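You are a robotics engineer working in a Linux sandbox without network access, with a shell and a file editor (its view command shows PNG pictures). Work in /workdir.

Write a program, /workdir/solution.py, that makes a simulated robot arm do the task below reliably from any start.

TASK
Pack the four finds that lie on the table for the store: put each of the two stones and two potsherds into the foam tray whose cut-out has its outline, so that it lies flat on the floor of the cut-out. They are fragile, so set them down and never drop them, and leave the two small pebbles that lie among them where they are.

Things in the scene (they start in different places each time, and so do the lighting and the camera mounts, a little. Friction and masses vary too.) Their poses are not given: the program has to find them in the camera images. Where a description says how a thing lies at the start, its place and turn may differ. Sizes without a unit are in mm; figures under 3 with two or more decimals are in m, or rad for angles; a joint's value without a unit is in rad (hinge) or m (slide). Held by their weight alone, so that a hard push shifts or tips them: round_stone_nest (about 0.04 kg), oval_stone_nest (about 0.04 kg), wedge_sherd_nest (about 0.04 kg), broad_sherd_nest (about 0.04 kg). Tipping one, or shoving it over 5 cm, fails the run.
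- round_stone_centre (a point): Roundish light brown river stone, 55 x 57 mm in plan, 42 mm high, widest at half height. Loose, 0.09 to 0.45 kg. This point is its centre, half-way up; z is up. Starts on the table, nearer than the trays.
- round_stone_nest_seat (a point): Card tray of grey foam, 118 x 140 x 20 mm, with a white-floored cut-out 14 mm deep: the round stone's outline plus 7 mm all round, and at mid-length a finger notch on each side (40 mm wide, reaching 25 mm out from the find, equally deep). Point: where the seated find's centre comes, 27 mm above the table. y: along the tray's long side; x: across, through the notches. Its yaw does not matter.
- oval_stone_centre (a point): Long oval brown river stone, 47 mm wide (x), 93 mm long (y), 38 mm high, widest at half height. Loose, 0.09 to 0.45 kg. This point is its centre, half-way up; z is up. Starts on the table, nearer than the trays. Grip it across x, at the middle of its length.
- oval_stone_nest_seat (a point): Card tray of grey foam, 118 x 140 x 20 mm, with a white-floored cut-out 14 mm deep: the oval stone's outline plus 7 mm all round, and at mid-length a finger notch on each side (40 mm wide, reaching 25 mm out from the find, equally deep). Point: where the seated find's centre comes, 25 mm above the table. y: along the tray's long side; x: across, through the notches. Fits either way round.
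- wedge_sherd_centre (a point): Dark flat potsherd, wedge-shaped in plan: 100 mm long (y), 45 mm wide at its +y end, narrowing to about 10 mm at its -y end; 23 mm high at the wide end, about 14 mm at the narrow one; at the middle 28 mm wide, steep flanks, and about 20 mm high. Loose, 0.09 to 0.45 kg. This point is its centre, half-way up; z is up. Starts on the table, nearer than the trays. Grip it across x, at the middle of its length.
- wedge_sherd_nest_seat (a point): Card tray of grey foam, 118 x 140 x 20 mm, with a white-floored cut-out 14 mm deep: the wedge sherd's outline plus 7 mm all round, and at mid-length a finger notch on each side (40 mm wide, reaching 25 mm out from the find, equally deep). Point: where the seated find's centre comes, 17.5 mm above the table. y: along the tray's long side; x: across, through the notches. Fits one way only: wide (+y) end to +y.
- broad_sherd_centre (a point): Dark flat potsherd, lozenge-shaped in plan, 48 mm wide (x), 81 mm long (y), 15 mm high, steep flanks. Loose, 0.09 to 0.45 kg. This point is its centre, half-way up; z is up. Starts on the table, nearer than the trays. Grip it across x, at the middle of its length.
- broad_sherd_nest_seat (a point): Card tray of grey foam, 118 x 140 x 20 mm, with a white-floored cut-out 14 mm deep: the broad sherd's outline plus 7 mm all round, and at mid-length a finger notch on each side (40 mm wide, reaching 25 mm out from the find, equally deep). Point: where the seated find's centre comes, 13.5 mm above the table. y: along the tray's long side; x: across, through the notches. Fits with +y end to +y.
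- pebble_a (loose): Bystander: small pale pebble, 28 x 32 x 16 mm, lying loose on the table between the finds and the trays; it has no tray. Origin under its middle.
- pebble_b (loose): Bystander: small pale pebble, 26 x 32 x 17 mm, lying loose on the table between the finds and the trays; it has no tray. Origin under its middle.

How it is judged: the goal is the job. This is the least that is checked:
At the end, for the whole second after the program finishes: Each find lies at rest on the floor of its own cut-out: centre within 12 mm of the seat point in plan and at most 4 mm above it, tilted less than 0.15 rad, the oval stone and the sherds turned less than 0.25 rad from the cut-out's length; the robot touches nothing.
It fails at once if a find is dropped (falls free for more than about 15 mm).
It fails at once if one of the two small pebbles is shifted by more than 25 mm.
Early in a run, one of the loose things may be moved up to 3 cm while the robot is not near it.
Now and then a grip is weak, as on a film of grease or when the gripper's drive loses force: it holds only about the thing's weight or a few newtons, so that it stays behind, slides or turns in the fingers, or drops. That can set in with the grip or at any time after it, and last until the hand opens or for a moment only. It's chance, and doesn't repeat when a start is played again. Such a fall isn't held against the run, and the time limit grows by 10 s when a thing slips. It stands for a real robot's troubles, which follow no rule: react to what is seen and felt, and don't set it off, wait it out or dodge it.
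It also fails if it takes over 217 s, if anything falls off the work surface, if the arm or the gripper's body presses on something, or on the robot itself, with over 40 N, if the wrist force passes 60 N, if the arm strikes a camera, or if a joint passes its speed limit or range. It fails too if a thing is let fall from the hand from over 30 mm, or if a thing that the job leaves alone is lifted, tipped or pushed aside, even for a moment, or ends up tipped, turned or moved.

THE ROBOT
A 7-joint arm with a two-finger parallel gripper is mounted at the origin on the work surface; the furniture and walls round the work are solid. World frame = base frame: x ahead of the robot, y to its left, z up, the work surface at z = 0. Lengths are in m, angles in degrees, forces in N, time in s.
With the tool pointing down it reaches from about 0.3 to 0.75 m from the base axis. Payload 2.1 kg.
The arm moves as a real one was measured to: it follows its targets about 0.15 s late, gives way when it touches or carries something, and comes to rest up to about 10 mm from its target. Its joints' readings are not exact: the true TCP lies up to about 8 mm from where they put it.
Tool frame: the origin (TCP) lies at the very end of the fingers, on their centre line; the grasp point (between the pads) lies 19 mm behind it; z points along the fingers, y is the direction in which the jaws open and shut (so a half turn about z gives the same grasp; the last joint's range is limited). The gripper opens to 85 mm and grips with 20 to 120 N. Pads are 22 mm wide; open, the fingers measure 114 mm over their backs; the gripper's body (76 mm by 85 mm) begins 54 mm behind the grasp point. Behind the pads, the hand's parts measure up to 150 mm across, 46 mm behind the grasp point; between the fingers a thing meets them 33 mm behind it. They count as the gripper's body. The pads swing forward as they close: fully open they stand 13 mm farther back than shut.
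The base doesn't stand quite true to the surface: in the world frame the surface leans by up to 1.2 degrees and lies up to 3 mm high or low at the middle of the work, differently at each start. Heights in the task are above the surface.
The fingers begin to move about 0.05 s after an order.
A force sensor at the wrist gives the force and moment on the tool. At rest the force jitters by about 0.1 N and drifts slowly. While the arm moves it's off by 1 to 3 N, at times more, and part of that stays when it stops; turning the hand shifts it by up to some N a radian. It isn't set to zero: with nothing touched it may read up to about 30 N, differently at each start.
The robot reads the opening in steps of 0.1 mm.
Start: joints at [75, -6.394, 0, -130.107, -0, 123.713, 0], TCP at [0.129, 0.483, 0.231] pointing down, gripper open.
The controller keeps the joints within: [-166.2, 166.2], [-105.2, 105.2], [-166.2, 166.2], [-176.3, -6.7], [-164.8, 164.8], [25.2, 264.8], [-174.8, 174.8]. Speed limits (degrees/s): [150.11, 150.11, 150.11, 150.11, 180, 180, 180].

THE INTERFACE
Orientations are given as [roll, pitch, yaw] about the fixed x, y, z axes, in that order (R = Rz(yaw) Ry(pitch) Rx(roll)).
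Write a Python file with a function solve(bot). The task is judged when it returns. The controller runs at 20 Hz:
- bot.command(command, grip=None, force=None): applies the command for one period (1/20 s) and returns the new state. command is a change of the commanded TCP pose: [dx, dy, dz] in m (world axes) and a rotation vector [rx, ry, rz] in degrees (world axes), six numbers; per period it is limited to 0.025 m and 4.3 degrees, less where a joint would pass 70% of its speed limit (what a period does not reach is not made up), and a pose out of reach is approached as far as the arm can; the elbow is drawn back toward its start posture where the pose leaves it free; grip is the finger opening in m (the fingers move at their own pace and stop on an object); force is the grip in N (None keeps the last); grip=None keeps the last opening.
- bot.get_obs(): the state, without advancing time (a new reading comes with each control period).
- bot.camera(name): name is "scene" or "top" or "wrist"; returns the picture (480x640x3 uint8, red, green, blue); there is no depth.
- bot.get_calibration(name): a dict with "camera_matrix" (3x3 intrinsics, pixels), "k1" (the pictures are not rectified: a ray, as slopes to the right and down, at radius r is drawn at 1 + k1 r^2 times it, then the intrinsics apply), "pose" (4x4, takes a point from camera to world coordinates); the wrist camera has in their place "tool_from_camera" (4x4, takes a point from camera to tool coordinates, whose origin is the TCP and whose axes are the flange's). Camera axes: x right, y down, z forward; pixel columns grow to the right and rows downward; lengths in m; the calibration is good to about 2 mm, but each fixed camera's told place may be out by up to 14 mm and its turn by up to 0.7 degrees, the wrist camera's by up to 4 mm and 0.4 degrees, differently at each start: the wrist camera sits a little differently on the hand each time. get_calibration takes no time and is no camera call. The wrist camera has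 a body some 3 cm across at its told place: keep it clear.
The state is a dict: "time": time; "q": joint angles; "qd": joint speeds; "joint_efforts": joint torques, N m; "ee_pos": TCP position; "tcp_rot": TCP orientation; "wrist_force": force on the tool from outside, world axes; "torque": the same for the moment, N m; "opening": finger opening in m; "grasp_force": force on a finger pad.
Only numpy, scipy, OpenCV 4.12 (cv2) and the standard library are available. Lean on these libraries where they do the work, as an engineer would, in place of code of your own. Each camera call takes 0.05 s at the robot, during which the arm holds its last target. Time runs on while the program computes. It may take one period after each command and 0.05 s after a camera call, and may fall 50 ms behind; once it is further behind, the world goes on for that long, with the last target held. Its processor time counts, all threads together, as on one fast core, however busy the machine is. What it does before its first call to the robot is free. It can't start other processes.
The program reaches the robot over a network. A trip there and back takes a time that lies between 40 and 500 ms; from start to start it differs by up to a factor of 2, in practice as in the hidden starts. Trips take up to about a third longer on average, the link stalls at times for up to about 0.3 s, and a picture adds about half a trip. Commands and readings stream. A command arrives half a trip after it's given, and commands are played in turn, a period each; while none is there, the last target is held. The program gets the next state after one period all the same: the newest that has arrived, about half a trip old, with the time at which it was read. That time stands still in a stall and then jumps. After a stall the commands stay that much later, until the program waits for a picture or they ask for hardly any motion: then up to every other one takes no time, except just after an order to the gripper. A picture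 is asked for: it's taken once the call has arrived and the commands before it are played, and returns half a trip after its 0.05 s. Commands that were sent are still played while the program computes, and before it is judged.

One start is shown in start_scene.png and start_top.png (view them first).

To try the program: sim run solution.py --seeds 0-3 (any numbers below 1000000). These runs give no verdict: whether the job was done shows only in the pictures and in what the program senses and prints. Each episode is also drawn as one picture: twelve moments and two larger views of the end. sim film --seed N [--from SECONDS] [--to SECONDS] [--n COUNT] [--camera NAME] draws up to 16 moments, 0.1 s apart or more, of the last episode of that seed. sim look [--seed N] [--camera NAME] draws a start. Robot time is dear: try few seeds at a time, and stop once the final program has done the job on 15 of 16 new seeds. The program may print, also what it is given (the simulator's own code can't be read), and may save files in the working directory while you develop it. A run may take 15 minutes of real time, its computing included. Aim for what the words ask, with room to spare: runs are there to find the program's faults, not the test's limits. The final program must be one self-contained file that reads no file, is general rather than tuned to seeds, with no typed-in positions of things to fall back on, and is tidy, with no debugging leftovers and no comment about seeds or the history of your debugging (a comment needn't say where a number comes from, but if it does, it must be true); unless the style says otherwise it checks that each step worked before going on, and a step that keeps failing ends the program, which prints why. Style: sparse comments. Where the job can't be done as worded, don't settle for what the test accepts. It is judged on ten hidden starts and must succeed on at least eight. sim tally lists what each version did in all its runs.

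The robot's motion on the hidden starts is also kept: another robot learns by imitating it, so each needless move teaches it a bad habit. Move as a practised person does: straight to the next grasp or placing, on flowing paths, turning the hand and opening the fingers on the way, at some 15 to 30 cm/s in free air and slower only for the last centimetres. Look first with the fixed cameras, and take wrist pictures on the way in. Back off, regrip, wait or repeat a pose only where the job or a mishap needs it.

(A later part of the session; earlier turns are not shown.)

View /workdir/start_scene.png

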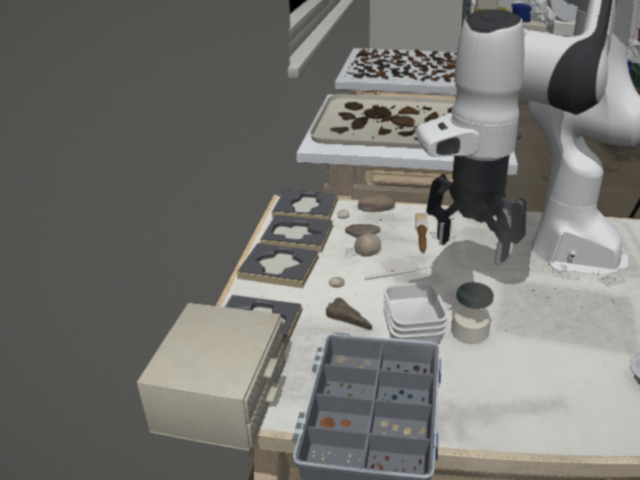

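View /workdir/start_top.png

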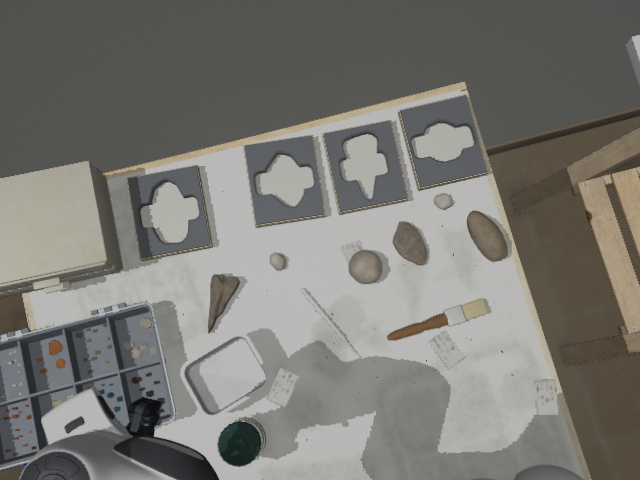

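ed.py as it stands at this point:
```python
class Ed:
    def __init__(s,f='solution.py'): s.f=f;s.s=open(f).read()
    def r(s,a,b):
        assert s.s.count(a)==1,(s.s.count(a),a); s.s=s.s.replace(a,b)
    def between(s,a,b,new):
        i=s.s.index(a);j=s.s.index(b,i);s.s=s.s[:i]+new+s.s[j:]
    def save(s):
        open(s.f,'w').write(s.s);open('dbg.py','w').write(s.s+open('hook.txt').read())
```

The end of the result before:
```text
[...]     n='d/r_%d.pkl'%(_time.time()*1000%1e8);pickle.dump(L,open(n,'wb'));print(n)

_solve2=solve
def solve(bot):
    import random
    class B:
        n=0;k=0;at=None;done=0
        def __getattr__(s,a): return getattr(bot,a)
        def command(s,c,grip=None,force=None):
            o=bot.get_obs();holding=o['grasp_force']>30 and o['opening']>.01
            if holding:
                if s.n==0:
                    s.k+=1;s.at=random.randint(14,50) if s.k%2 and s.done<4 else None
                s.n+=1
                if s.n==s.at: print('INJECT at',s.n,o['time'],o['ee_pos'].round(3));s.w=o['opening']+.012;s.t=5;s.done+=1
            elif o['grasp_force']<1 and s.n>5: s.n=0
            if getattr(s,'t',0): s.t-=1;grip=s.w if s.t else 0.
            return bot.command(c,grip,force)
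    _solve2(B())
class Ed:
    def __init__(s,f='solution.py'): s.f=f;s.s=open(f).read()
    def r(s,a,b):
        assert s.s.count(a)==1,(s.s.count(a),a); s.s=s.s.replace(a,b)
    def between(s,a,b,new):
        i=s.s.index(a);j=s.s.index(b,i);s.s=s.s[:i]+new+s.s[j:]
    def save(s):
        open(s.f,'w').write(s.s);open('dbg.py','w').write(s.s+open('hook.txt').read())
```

```bash
cd /workdir && cat > e_fin.py <<'EOF'
from ed import *
e=Ed()
e.r('''}
DT = 0.05''','''}

DT = 0.05''')
e.r('''    y, z = opening / 2, tip_setback(opening)
    sections =''','''    y, z = opening / 2, tip_setback(opening)
    # Each block is a list of sections: half-width, inner y, outer y, height.
    sections =''')
e.r('''        side_time = 0.4 + max(np.linalg.norm(sideways[:2]) / 0.1, np.linalg.norm(sideways[3:]) / 0.7)
''','''        shift, turn = np.linalg.norm(sideways[:2]), np.linalg.norm(sideways[3:])
        side_time = 0.4 + max(shift / 0.1, turn / 0.7)
''')
e.r('''        oval = parsed(FIND_OUTLINES["oval stone"])
''','''        disc, oval = ellipse(0.028, 0.028), parsed(FIND_OUTLINES["oval stone"])
''')
e.r('stone("round stone", ellipse(0.028, 0.028), 0.042','stone("round stone", disc, 0.042')
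e.r('fell upside down, and the hand cannot turn it over','lies upside down and cannot be turned over')
e.r('''        held = nudged(pose(apply(held, centre), 0 if find.is_round else yaw_of(held)), [0, 0, 0, *lean])
        hand = pose(centre) @ np.linalg.inv(held)
''','''        upright = pose(apply(held, centre), 0 if find.is_round else yaw_of(held))
        hand = pose(centre) @ np.linalg.inv(nudged(upright, [0, 0, 0, *lean]))
''')
e.r('''        starts = [pose([x, 0, 0], turn) @ held for x in (0, -0.01, 0.01) for turn in (0, -0.15, 0.15)]
''','''        starts = [pose([x, 0, 0], turn) @ held
                  for x in (0, -0.01, 0.01) for turn in (0, -0.15, 0.15)]
''')
e.r('''            carried = self.carry(find, held, self.seating_pose(find, held), 0.4 * radius)
            view = self.wrist_view() if carried else None
            seen = self.see_held(view, find, held, caught or not find.lies_level) if carried else None
''','''            seen = None
            if self.carry(find, held, self.seating_pose(find, held), 0.4 * radius):
                view = self.wrist_view()
                seen = self.see_held(view, find, held, caught or not find.lies_level)
''')
e.r('''        places = np.array([tray.T[:2, 3] for tray in self.trays])''','''        places = np.array([find.tray.T[:2, 3] for find in self.finds])''')
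e.r('''        for find in self.doubtful_finds():
            self.pack(find)
''','''        for find in self.doubtful_finds():
            self.pack(find)
        if self.arm.target[2] < 0.06:
            self.arm.travel(nudged(to_pose(self.arm.target), [0, 0, 0.07, 0, 0, 0]))
''')
e.save()
EOF
python3 e_fin.py; awk 'length>100{print FILENAME": "FNR": "length}' solution.py; python3 -m pyflakes solution.py 2>&1 | head
cat > pb.txt <<'EOF'

_sh=Packer.see_held;_n=[0]
def _sh2(s,*a):
    x=_sh(s,*a);_n[0]+=1
    if _n[0] in (1,4): print('INJECT bad hold');return None
    return x
Packer.see_held=_sh2
EOF
cat dbg.py pb.txt > putback_test.py; sim run putback_test.py --seeds 60-61
```

```text
seed 60: ran (68.33 s, 1.21 s of it while the program computed)
  peaks (forces smoothed over 0.04 s; joint_speed as a share of its limit): {'wrist_N': 11.18, 'joint_speed': 0.38}
  printed:
    0.4 survey trip 0.40 [0.9, 0.88, 0.87, 0.96, 0.96, 0.89, 0.88, 0.96, 0.86, 0.83]
    4.4 mount True [ 4.4 -1.6 -1. ]
    4.4 see round stone 0.81 z -2.0 -1.7 off [-4.6  3.8]
    6.6   grip 52.3 42 [ 0.7 -1.   0.6]
    INJECT bad hold
    9.5   held [0.65] None
    15.1   down False [ -0.3  -2.4 -34.4] [-0.2  0.2 -0.1]
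    round stone: it slipped in the fingers; trying again
    17.1 fallen 0.82 [433.1 180.9  -2.2] 0
    17.1 settle [433.  180.9  -1.7] True
    19.4   grip 52.4 42 [ 0.1 -1.  -4.5]
    22.3   held [0.7] (array([-0.5, -0.3,  0.1]), array([ 0. , -0. ,  8.6]))
    22.3 see round stone tray 0.95 z 2.8 2.3 off [0.5 1.8]
    24.0   down True [-0.3 -1.4 -1. ] [ 0.3  0.2 -0.1]
    28.3 see oval stone 0.92 z 1.3 0.2 off [ 0.3 -8.6]
    30.4   grip 44.2 41 [-0.1 -1.2 -0.9]
    32.6   held [0.89] (array([ 1.1,  1.5, -1.1]), array([-0.1,  0.3,  3.2]))
    32.6 see oval stone tray 0.91 z 2.5 2.1 off [ 0.5 -2. ]
    34.1   down True [-1.3 -1.1 -0.4] [-0.1  0.  -0.1]
    36.9 see wedge sherd 0.86 z -1.7 0.7 off [ 3.6 -1.8]
    38.9   grip 30.9 38 [ 0.2  0.5 -2.5]
    INJECT bad hold
    41.6   held [0.94] None
    46.9   down False [ -0.3  -2.1 -34.3] [-0.1  0.2 -0.3]
    wedge sherd: it slipped in the fingers; trying again
    49.0 fallen 0.87 [435.  108.7  -2.7] -13
    49.0 settle [434.6 108.4   0.7] True
    51.2   grip 30.7 38 [ 0.5 -1.3 -4. ]
    53.8   held [0.81] (array([ 1.1,  0.4, -0.1]), array([ 0.1,  0. , -0.5]))
    53.8 see wedge sherd tray 0.94 z 2.8 2.6 off [ 0.7 -1.7]
    55.3   down True [-0.9 -1.9  1.4] [0.1 0.  0.1]
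    58.0 see broad sherd 0.95 z -0.3 0.7 off [0.  1.2]
    60.1   grip 45.4 42 [-0.4  2.4 -2.6]
    62.5   held [0.94] (array([-0.8,  0.3, -0.6]), array([-0.1,  0.2,  0.4]))
    62.5 see broad sherd tray 0.95 z 2.3 2.0 off [-17.9   4.2]
    64.1   down True [-1.3  0.5 -0.2] [-0.3 -0.2  0.4]
    66.6 seated round stone True [-0.3 -4.8] yaw -6.5
    66.6 seated oval stone True [-1.8 -1. ] yaw -6.5
    66.6 seated wedge sherd True [ 0.1 -2.7] yaw -0.1
    66.6 seated broad sherd True [-2.1  2.8] yaw 1.5
    All four finds are seated.
    d/r_20094207.pkl
seed 61: ran (69.86 s, 1.28 s of it while the program computed)
  peaks (forces smoothed over 0.04 s; joint_speed as a share of its limit): {'wrist_N': 13.71, 'joint_speed': 0.45}
  printed:
    0.4 survey trip 0.40 [0.87, 0.91, 0.88, 0.98, 0.94, 0.95, 0.89, 0.98, 0.83, 0.86]
    4.0 mount True [-0.3  2.5 -0.6]
    4.0 see round stone 0.69 z -4.0 -3.4 off [7.7 8.4]
    6.1   grip 51.3 43 [ 0.6 -0.   0.9]
    INJECT bad hold
    8.3   held [0.62] None
    13.3   down False [  1.6  -1.6 -35.1] [-0.3  0.2 -0.2]
    round stone: it slipped in the fingers; trying again
    15.3 fallen 0.72 [403.6 214.   -5.8] 0
    15.3 settle [402.8 213.7  -3.4] True
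    17.5   grip 51.5 43 [ 0.9 -1.  -5. ]
    19.7   held [0.63] (array([-1.2, -1.4, -0. ]), array([ 0. , -0. ,  8.6]))
    19.7 see round stone tray 0.86 z -1.3 -1.7 off [-2.6  0.6]
    21.2   down True [-1.6 -1.2  1.9] [-0.1 -0.1  0.1]
    24.3 see oval stone 0.95 z -1.4 -1.9 off [1.6 0. ]
    26.3   grip 44.0 41 [ 0.1  0.3 -1.8]
    28.7   held [0.89] (array([1.2, 0.3, 0.2]), array([-0. , -0.3,  0.9]))
    28.7 see oval stone tray 0.89 z -0.4 -0.8 off [-0.  -0.8]
    29.9   down True [-0.7 -1.   2.8] [-0.3 -0.1 -0. ]
    32.9 see broad sherd 0.91 z -5.3 -2.9 off [ 1.8 -4.1]
    35.0   grip 44.8 41 [ 0.7 -1.4 -2. ]
    INJECT bad hold
    38.9   held [0.83] None
    45.7   down False [ -0.7  -1.1 -35.2] [-0.2  0.2  0. ]
    broad sherd: it slipped in the fingers; trying again
    47.7 fallen 0.88 [415.8  -2.8  -6.3] 24
    47.7 settle [414.9  -3.   -2.9] True
    50.0   grip 44.8 43 [ 0.4 -2.6 -3.9]
    53.9   held [0.82] (array([ 2.4,  0.7, -0.3]), array([-0.1,  0. , -1.2]))
    53.9 see broad sherd tray 0.84 z -0.6 -0.7 off [-2.7  3.1]
    55.5   down True [ 0.  -0.5  3.1] [ 0.1  0.  -0.1]
    58.1 see wedge sherd 0.74 z -2.9 -2.2 off [-2.1  1.2]
    60.1   grip 30.1 38 [-1.2  1.4 -2.8]
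    63.4   held [0.81] (array([ 1. ,  0.2, -0.1]), array([ 0.2,  0. , -0.3]))
    63.4 see wedge sherd tray 0.92 z -0.6 -1.0 off [ 6.  -7.1]
    65.0   down True [-0.6 -0.3  0.8] [ 0.1 -0.   0.1]
    68.2 seated round stone True [ 0.2 -0.9] yaw -0.3
    68.2 seated oval stone True [-1.8 -0.2] yaw -2.9
    68.2 seated wedge sherd True [ 0.7 -1.2] yaw -0.4
    68.2 seated broad sherd True [ 0.8 -3. ] yaw 0.1
    All four finds are seated.
    d/r_20091703.pkl
seed 60 drawn, picture: /workdir/pics/film_21_60.png
seed 61 drawn, picture: /workdir/pics/film_21_61.png
2 run
```

View /workdir/pics/film_21_60.png

```bash
cd /workdir && sim run solution.py --seeds 100-103
```

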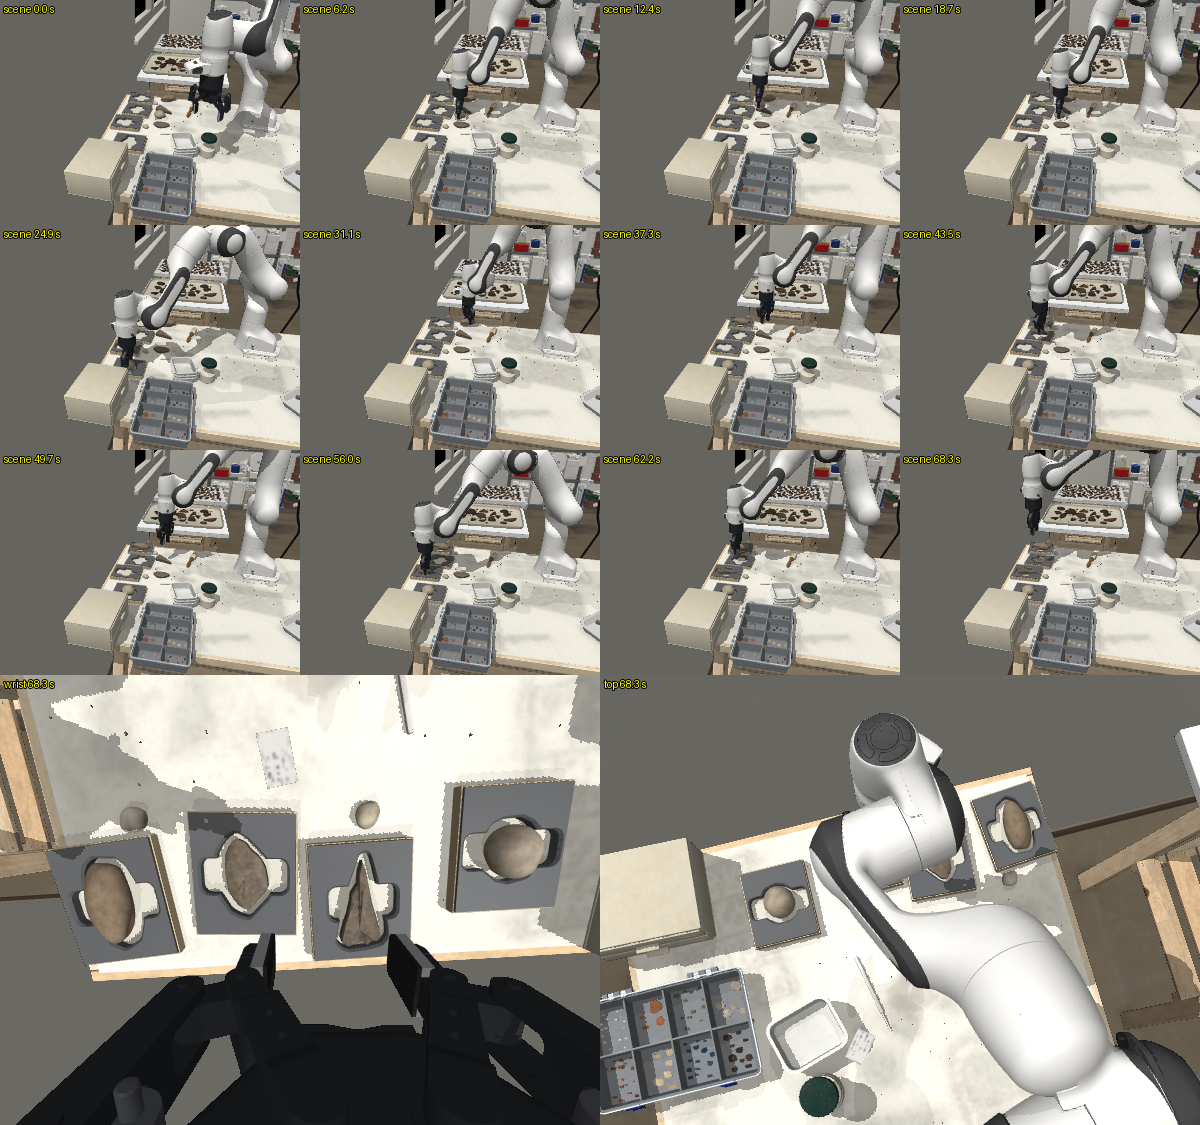

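```text
seed 100: ran (46.08 s, 0.9 s of it while the program computed)
  peaks (forces smoothed over 0.04 s; joint_speed as a share of its limit): {'wrist_N': 8.71, 'joint_speed': 0.39}
  printed:
    All four finds are seated.
seed 101: ran (39.62 s, 1.41 s of it while the program computed)
  peaks (forces smoothed over 0.04 s; joint_speed as a share of its limit): {'wrist_N': 11.96, 'joint_speed': 0.42}
  printed:
    All four finds are seated.
seed 102: ran (43.63 s, 1.24 s of it while the program computed)
  peaks (forces smoothed over 0.04 s; joint_speed as a share of its limit): {'wrist_N': 9.83, 'joint_speed': 0.41}
  printed:
    All four finds are seated.
seed 103: ran (45.92 s, 1.42 s of it while the program computed)
  peaks (forces smoothed over 0.04 s; joint_speed as a share of its limit): {'wrist_N': 8.98, 'joint_speed': 0.38}
  printed:
    All four finds are seated.
seed 100 drawn, picture: /workdir/pics/film_25_100.png
seed 101 drawn, picture: /workdir/pics/film_25_101.png
seed 102 drawn, picture: /workdir/pics/film_25_102.png
seed 103 drawn, picture: /workdir/pics/film_25_103.png
4 run
```

```bash
cd /workdir && cat > ends.py <<'EOF'
import sys,cv2,glob,numpy as np
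t=[]
for s in sys.argv[1:]:
    f=sorted(glob.glob(f'pics/film_*_{s}.png'),key=lambda p:int(p.split('_')[1]))[-1]
    im=cv2.imread(f)[675:,:600].copy();cv2.putText(im,s,(520,430),0,1,(0,255,255),2);t.append(im)
while len(t)%2:t.append(t[0]*0)
cv2.imwrite('ends.png',cv2.resize(np.vstack([np.hstack(t[i:i+2]) for i in range(0,len(t),2)]),None,fx=1.3,fy=1.3,interpolation=cv2.INTER_CUBIC))
EOF
python3 ends.py 100 101 102 103
```

View /workdir/ends.png

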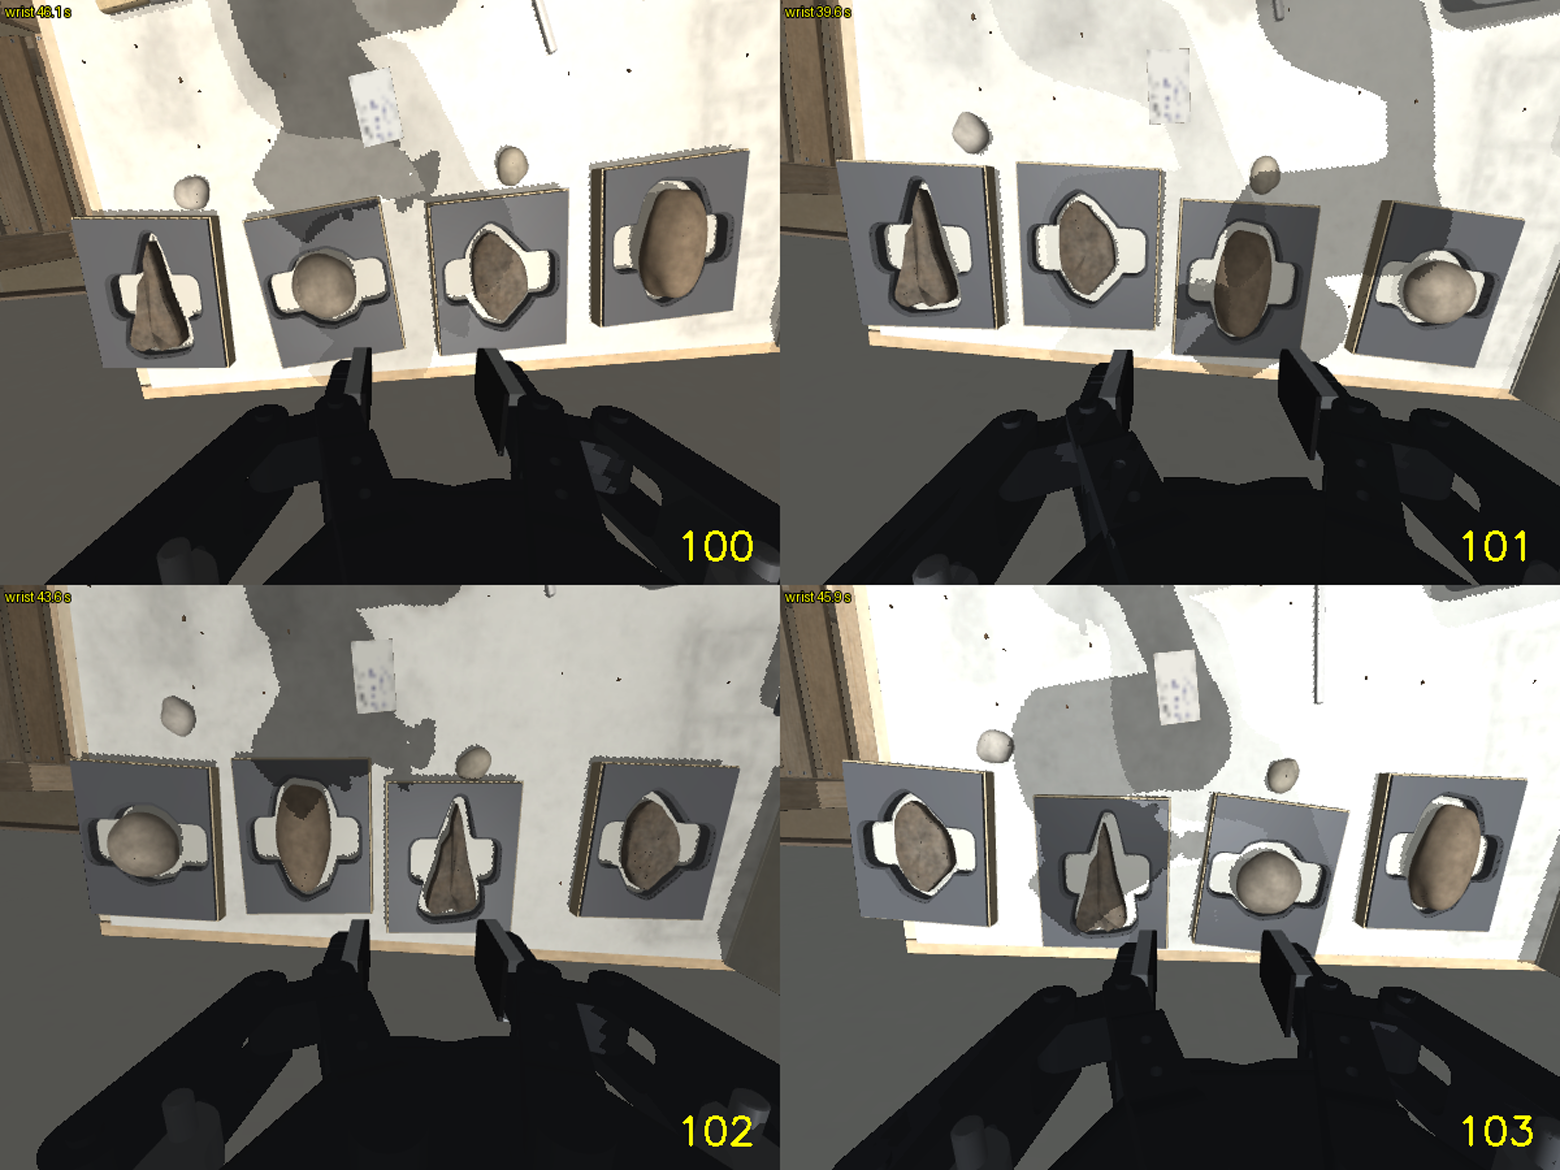

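```bash
cd /workdir && sim run solution.py --seeds 104-107 && python3 ends.py 104 105 106 107
```

View /workdir/ends.png

```text
seed 104: ran (40.96 s, 1.44 s of it while the program computed)
  peaks (forces smoothed over 0.04 s; joint_speed as a share of its limit): {'wrist_N': 8.7, 'joint_speed': 0.43}
  printed:
    All four finds are seated.
seed 105: ran (41.47 s, 0.97 s of it while the program computed)
  peaks (forces smoothed over 0.04 s; joint_speed as a share of its limit): {'wrist_N': 8.44, 'joint_speed': 0.39}
  printed:
    All four finds are seated.
seed 106: ran (40.13 s, 0.97 s of it while the program computed)
  peaks (forces smoothed over 0.04 s; joint_speed as a share of its limit): {'wrist_N': 9.44, 'joint_speed': 0.43}
  printed:
    All four finds are seated.
seed 107: ran (44.17 s, 0.95 s of it while the program computed)
  peaks (forces smoothed over 0.04 s; joint_speed as a share of its limit): {'wrist_N': 11.46, 'joint_speed': 0.39}
  printed:
    All four finds are seated.
seed 104 drawn, picture: /workdir/pics/film_29_104.png
seed 105 drawn, picture: /workdir/pics/film_29_105.png
seed 106 drawn, picture: /workdir/pics/film_29_106.png
seed 107 drawn, picture: /workdir/pics/film_29_107.png
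4 run
```

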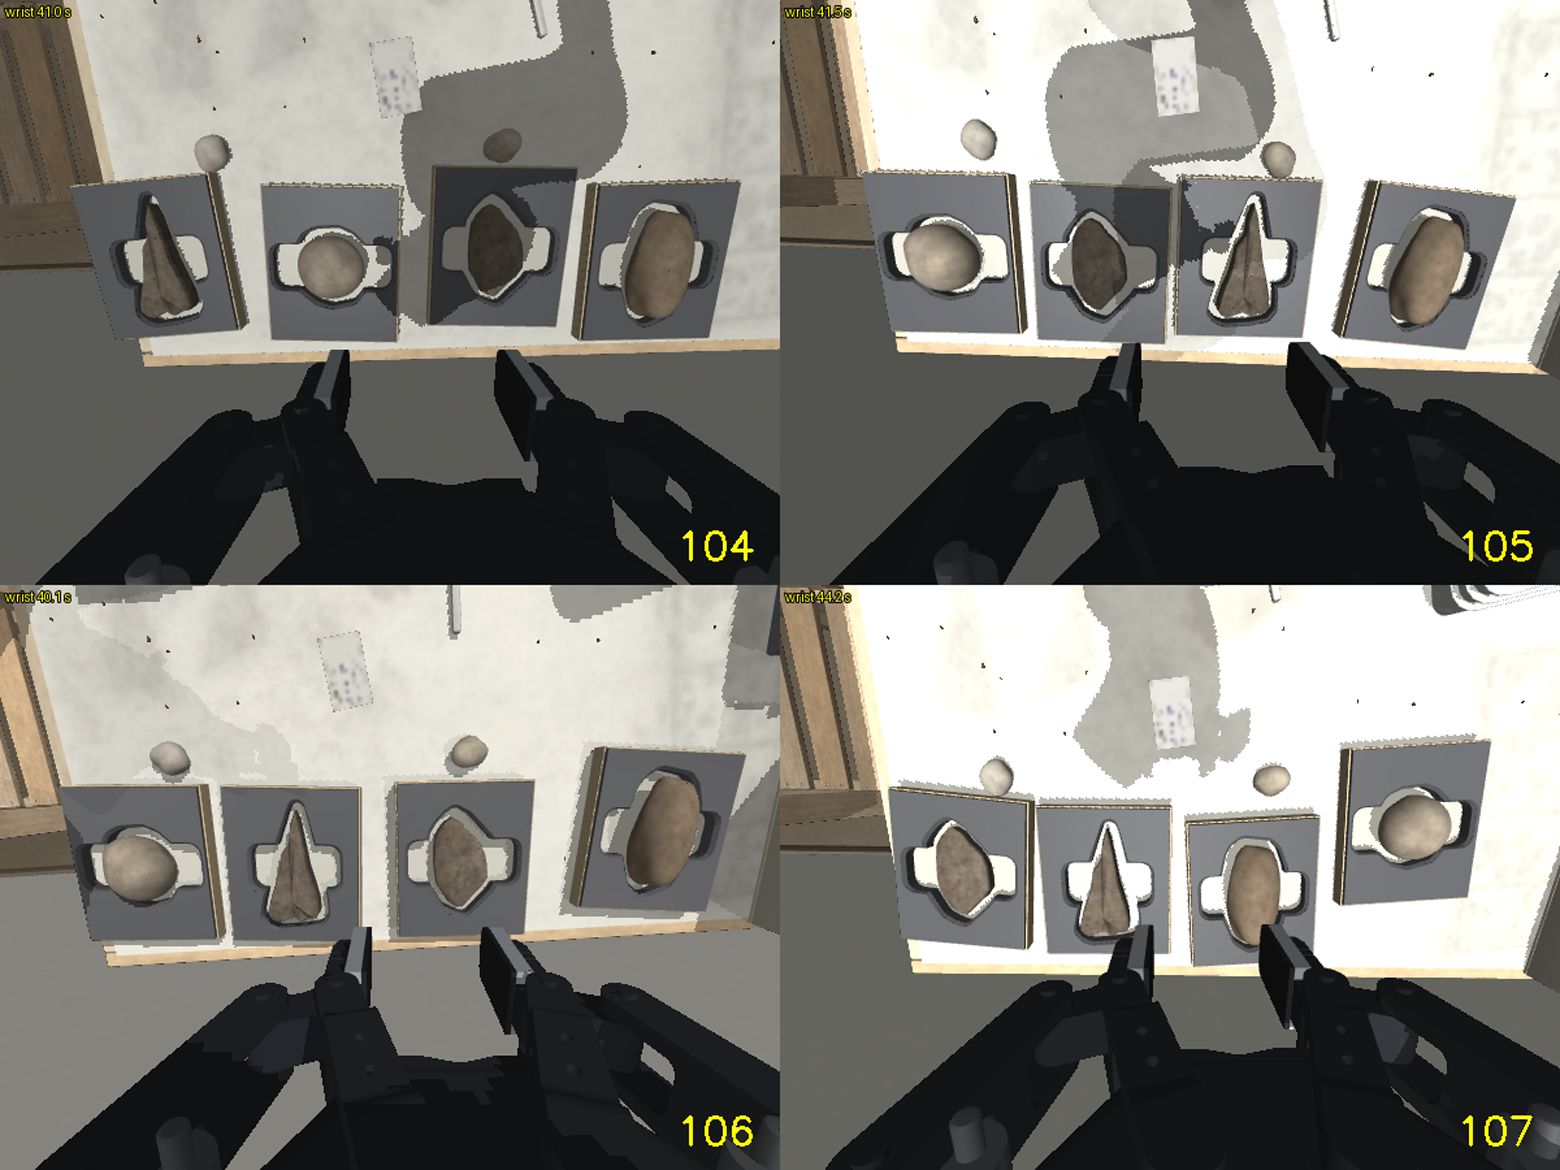

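```bash
cd /workdir && sim run solution.py --seeds 108-111 && python3 ends.py 108 109 110 111
```

View /workdir/ends.png

```text
seed 108: ran (47.73 s, 1.36 s of it while the program computed)
  peaks (forces smoothed over 0.04 s; joint_speed as a share of its limit): {'wrist_N': 9.2, 'joint_speed': 0.38}
  printed:
    All four finds are seated.
seed 109: ran (42.86 s, 0.86 s of it while the program computed)
  peaks (forces smoothed over 0.04 s; joint_speed as a share of its limit): {'wrist_N': 13.81, 'joint_speed': 0.38}
  printed:
    All four finds are seated.
seed 110: ran (49.74 s, 1.04 s of it while the program computed)
  peaks (forces smoothed over 0.04 s; joint_speed as a share of its limit): {'wrist_N': 11.71, 'joint_speed': 0.34}
  printed:
    broad sherd: it slipped in the fingers; trying again
    All four finds are seated.
seed 111: ran (45.48 s, 0.81 s of it while the program computed)
  peaks (forces smoothed over 0.04 s; joint_speed as a share of its limit): {'wrist_N': 8.97, 'joint_speed': 0.37}
  printed:
    All four finds are seated.
seed 108 drawn, picture: /workdir/pics/film_33_108.png
seed 109 drawn, picture: /workdir/pics/film_33_109.png
seed 110 drawn, picture: /workdir/pics/film_33_110.png
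seed 111 drawn, picture: /workdir/pics/film_33_111.png
4 run
```

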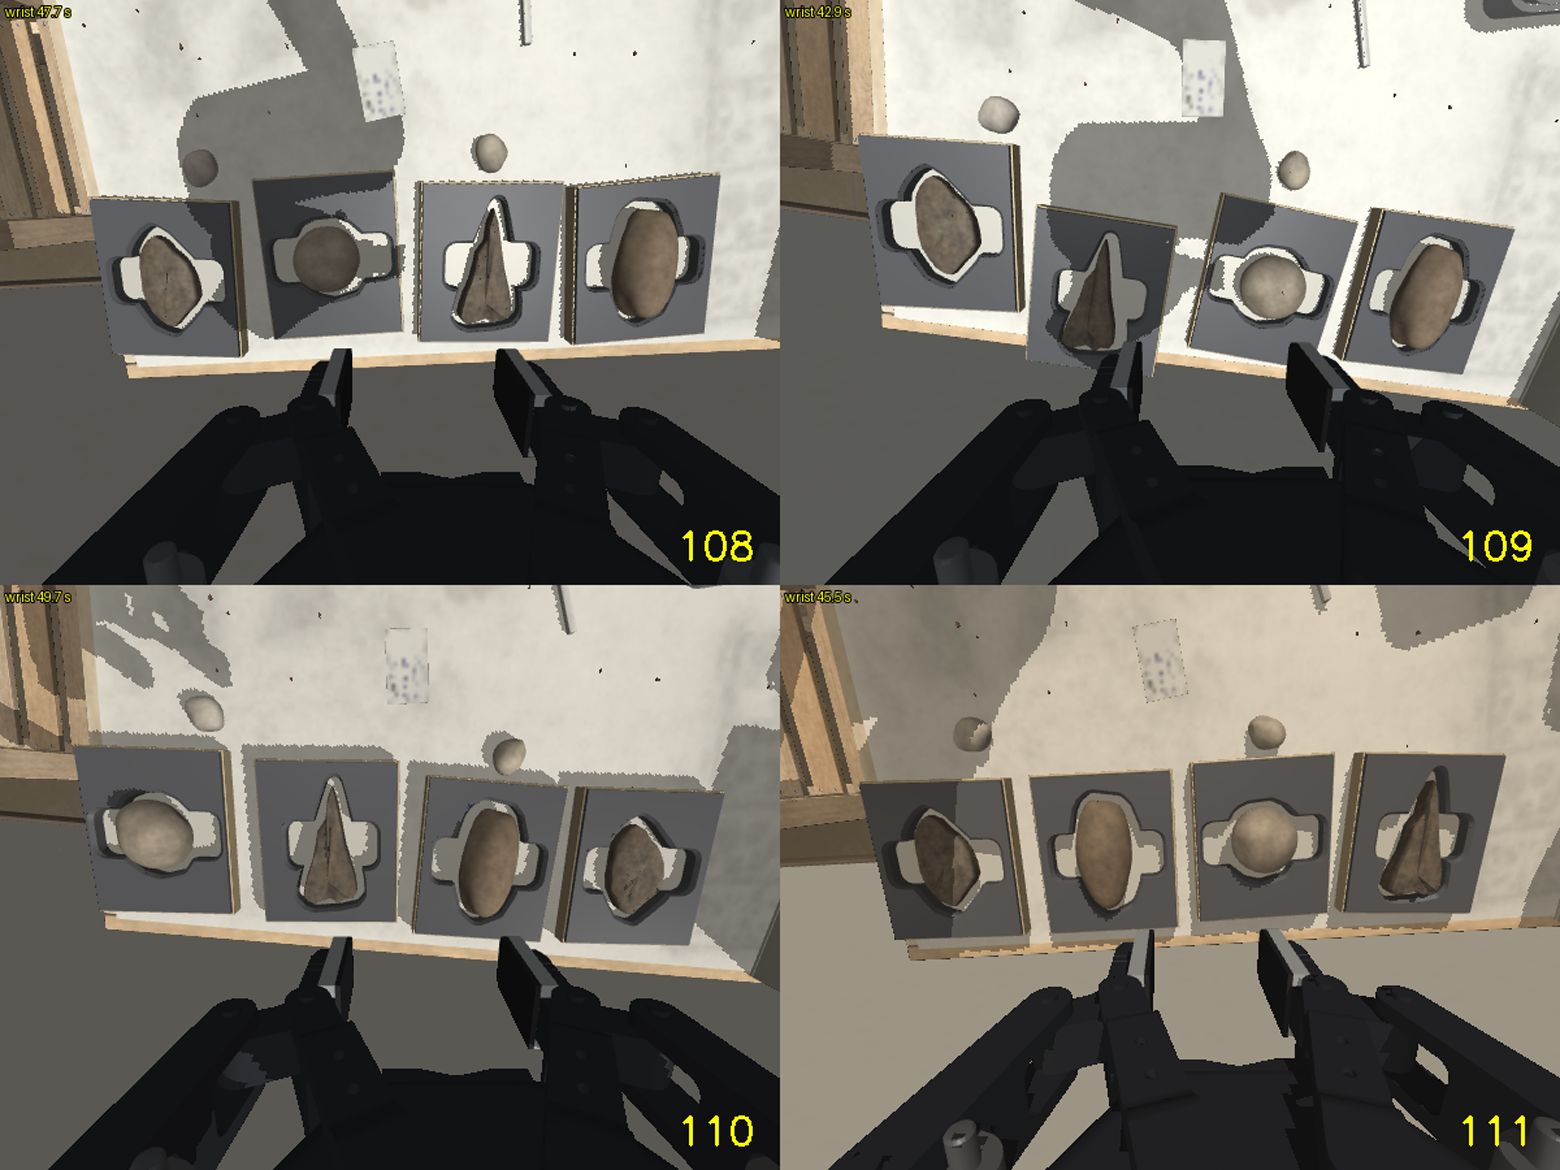

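```bash
cd /workdir && sim film --seed 110 --from 31 --to 46 --n 16 --camera wrist; sim run solution.py --seeds 112-115 && python3 ends.py 112 113 114 115
```

View /workdir/ends.png

```text
picture: /workdir/pics/part_2_110.png
seed 112: ran (45.03 s, 0.82 s of it while the program computed)
  peaks (forces smoothed over 0.04 s; joint_speed as a share of its limit): {'wrist_N': 9.05, 'joint_speed': 0.37}
  printed:
    All four finds are seated.
seed 113: ran (45.9 s, 0.91 s of it while the program computed)
  peaks (forces smoothed over 0.04 s; joint_speed as a share of its limit): {'wrist_N': 9.4, 'joint_speed': 0.38}
  printed:
    All four finds are seated.
seed 114: ran (45.74 s, 0.97 s of it while the program computed)
  peaks (forces smoothed over 0.04 s; joint_speed as a share of its limit): {'wrist_N': 17.37, 'joint_speed': 0.42}
  printed:
    All four finds are seated.
seed 115: ran (45.86 s, 0.91 s of it while the program computed)
  peaks (forces smoothed over 0.04 s; joint_speed as a share of its limit): {'wrist_N': 14.44, 'joint_speed': 0.41}
  printed:
    All four finds are seated.
seed 112 drawn, picture: /workdir/pics/film_37_112.png
seed 113 drawn, picture: /workdir/pics/film_37_113.png
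seed 114 drawn, picture: /workdir/pics/film_37_114.png
seed 115 drawn, picture: /workdir/pics/film_37_115.png
4 run
```

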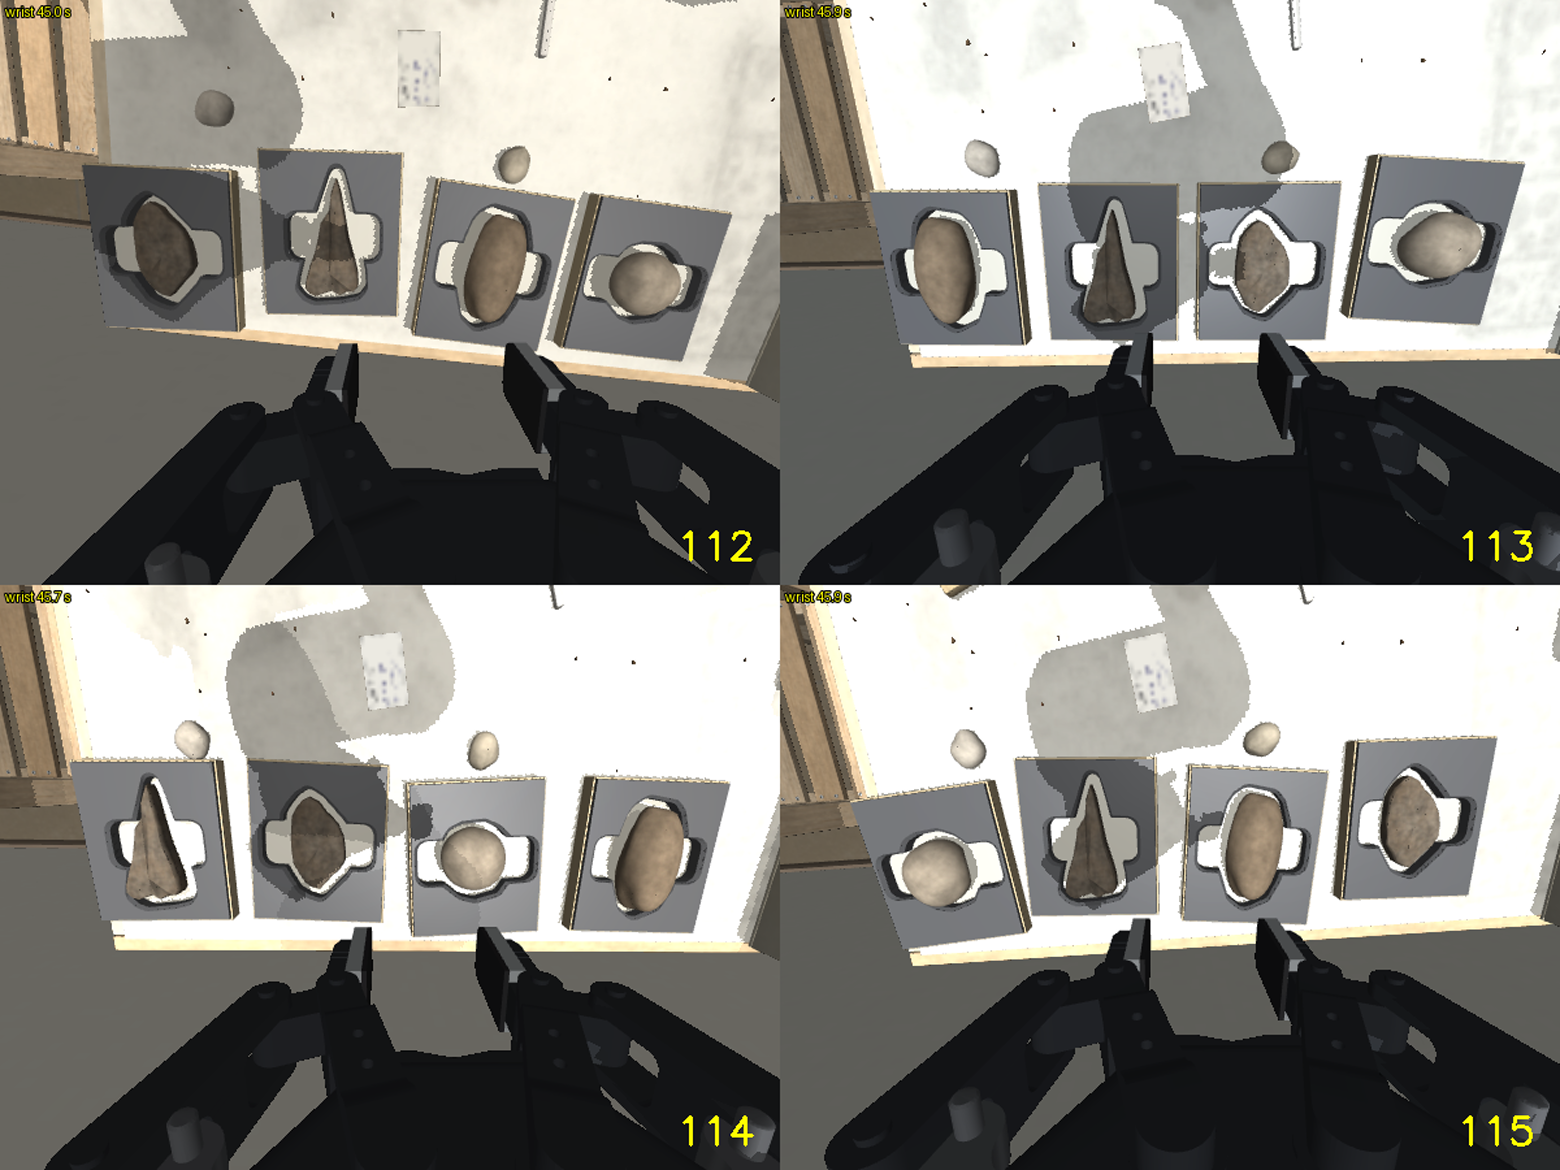

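View /workdir/pics/part_2_110.png

View /workdir/pics/film_37_114.png

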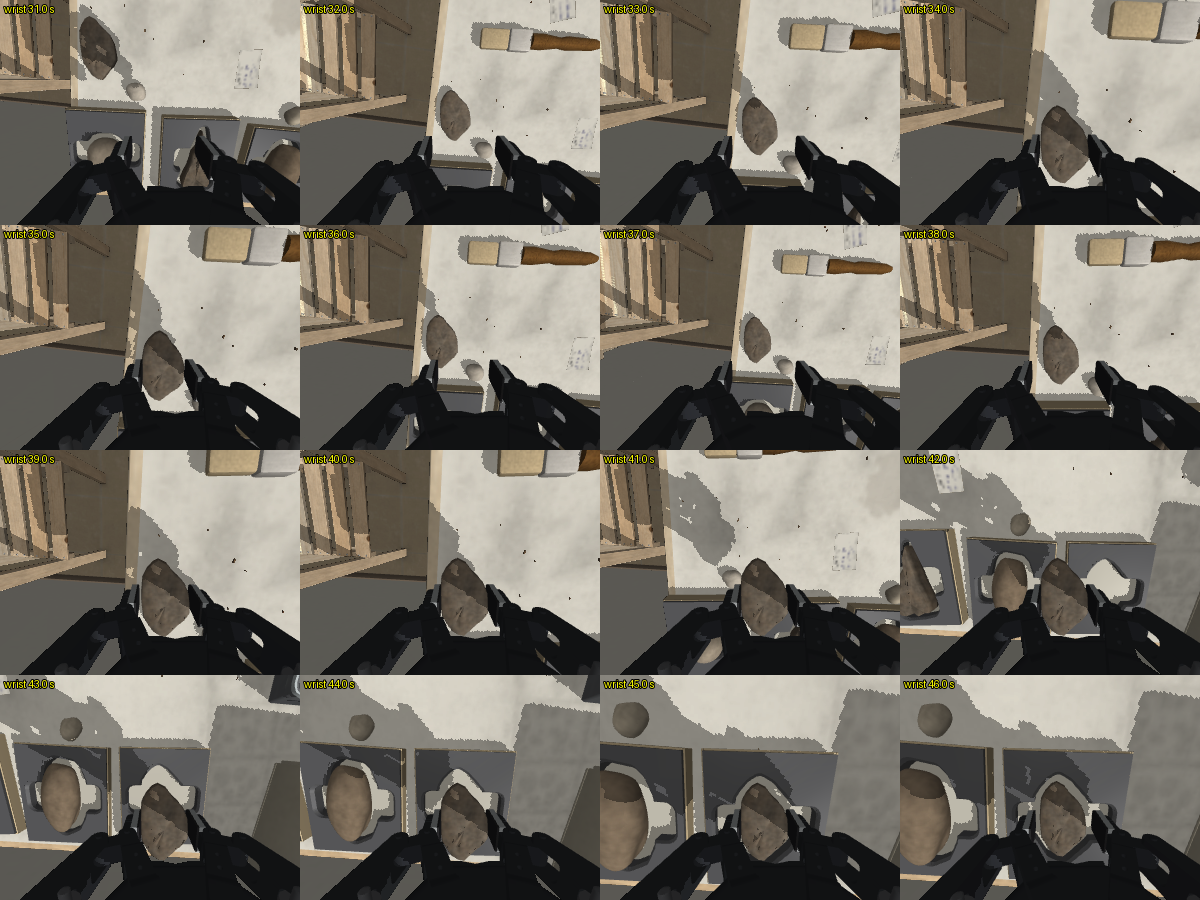

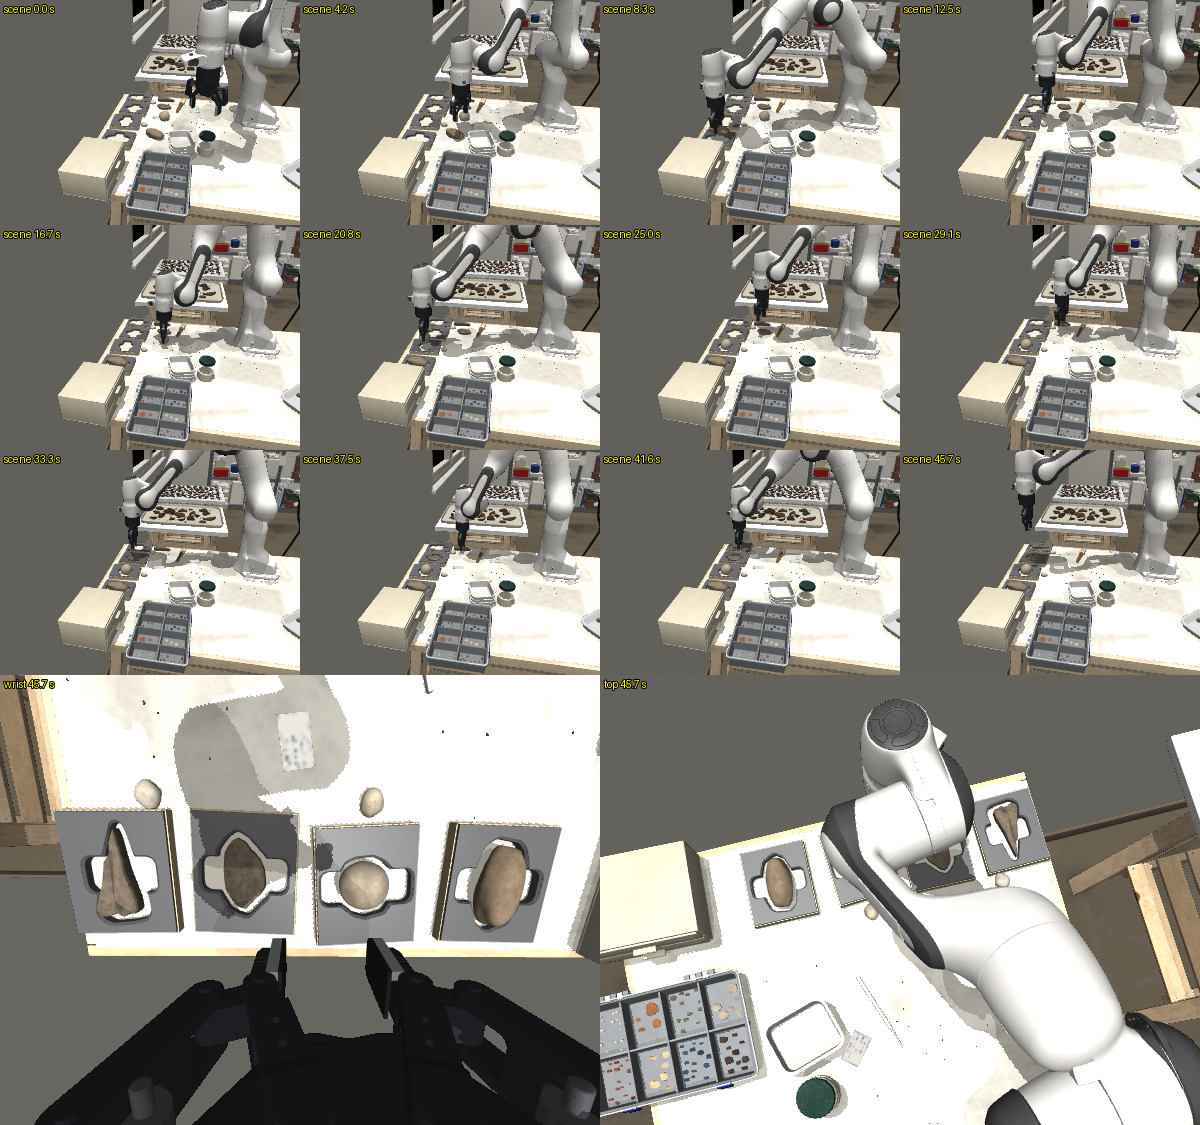

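```bash
cd /workdir && sim film --seed 114 --from 30.5 --to 35 --n 12 --camera wrist; sim film --seed 114 --from 45.5 --to 45.7 --n 1 --camera top;  sim film --seed 114 --from 45.5 --to 45.7 --n 1 --camera wrist; sim tally | tail -15
```

```text
picture: /workdir/pics/part_3_114.png
picture: /workdir/pics/part_4_114.png
picture: /workdir/pics/part_5_114.png
version 1, p0.py: 2 runs, on seeds 0-1; peak wrist force 0 N, highest fall 0 mm, largest shift of a thing to be left alone 0 mm
version 2, p1.py: 1 runs, on seeds 1; peak wrist force 2 N, highest fall 0 mm, largest shift of a thing to be left alone 0 mm
version 3, dbg.py: 1 runs, on seeds 1; peak wrist force 14 N, highest fall 0 mm, largest shift of a thing to be left alone 0 mm
version 4, dbg.py: 4 runs, on seeds 2,6,24,26; peak wrist force 20 N, highest fall 2 mm, largest shift of a thing to be left alone 133 mm
version 5, dbg.py: 4 runs, on seeds 2,26,40-41; peak wrist force 25 N, highest fall 0 mm, largest shift of a thing to be left alone 0 mm
version 6, drop_test.py: 3 runs, on seeds 40,42-43; peak wrist force 20 N, highest fall 60 mm, largest shift of a thing to be left alone 28 mm
version 7, dbg.py: 4 runs, on seeds 50-53; peak wrist force 18 N, highest fall 0 mm, largest shift of a thing to be left alone 0 mm
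version 8, putback_test.py: 2 runs, on seeds 60-61; peak wrist force 14 N, highest fall 0 mm, largest shift of a thing to be left alone 0 mm
version 9, solution.py as it stands: 16 runs, on seeds 100-115; peak wrist force 17 N, highest fall 0 mm, largest shift of a thing to be left alone 0 mm
```

View /workdir/pics/part_3_114.png

```bash
cd /workdir && python3 -c "
import cv2,numpy as np
a=cv2.imread('pics/film_37_114.png');print(cv2.imread('pics/part_4_114.png').shape)
w=cv2.resize(a[790:950,40:200],(720,720),interpolation=cv2.INTER_CUBIC);t=cv2.resize(a[775:885,955:1065],(720,720),interpolation=cv2.INTER_CUBIC)
cv2.imwrite('z.png',np.hstack([w,t]))"
```

View /workdir/z.png

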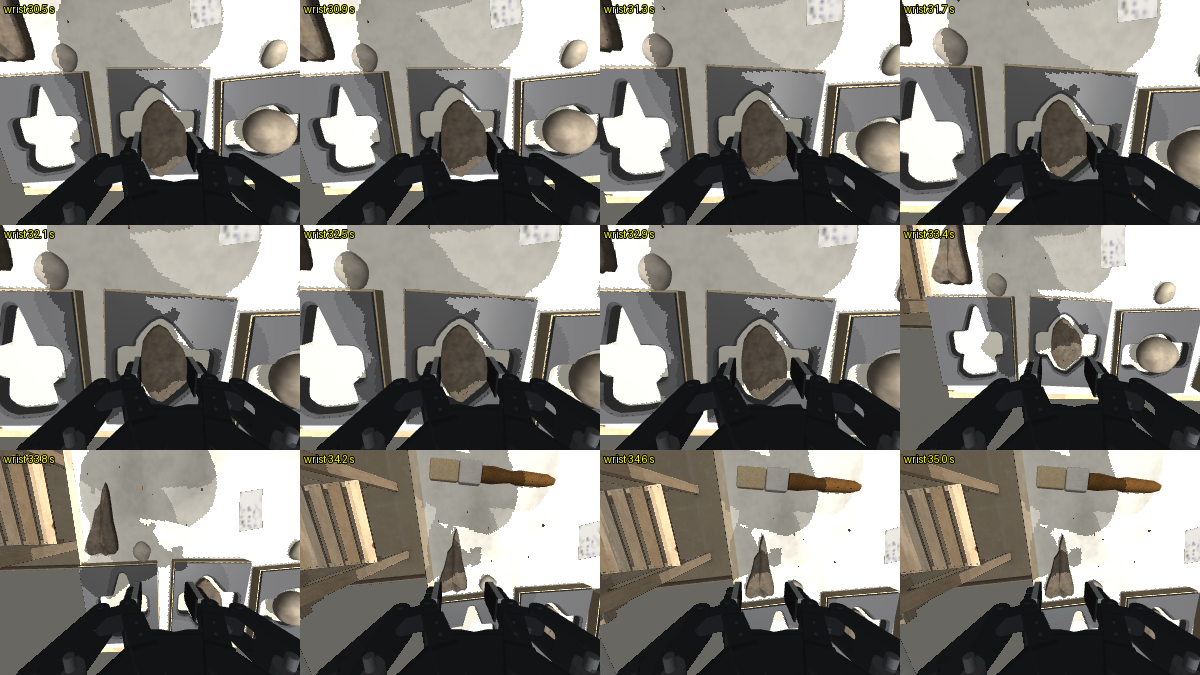

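```text
(450, 1200, 3)
```

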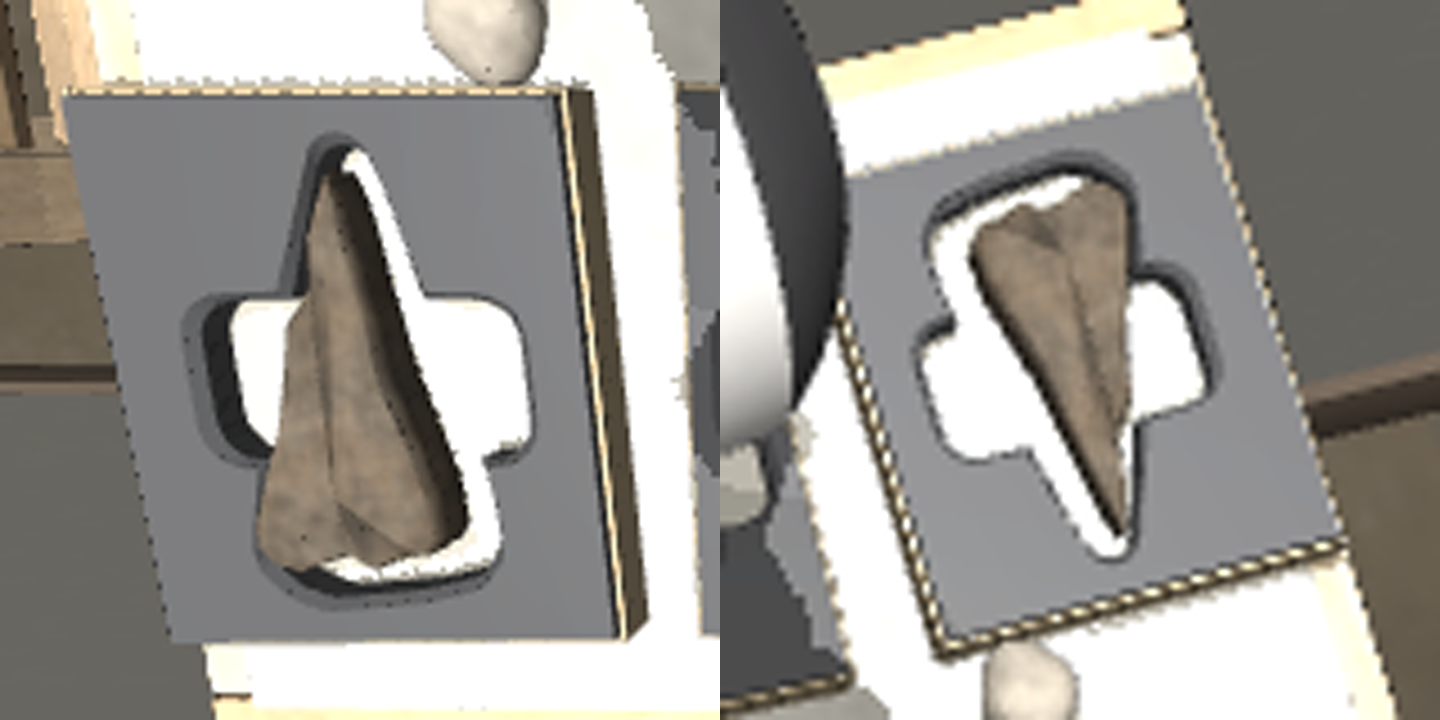

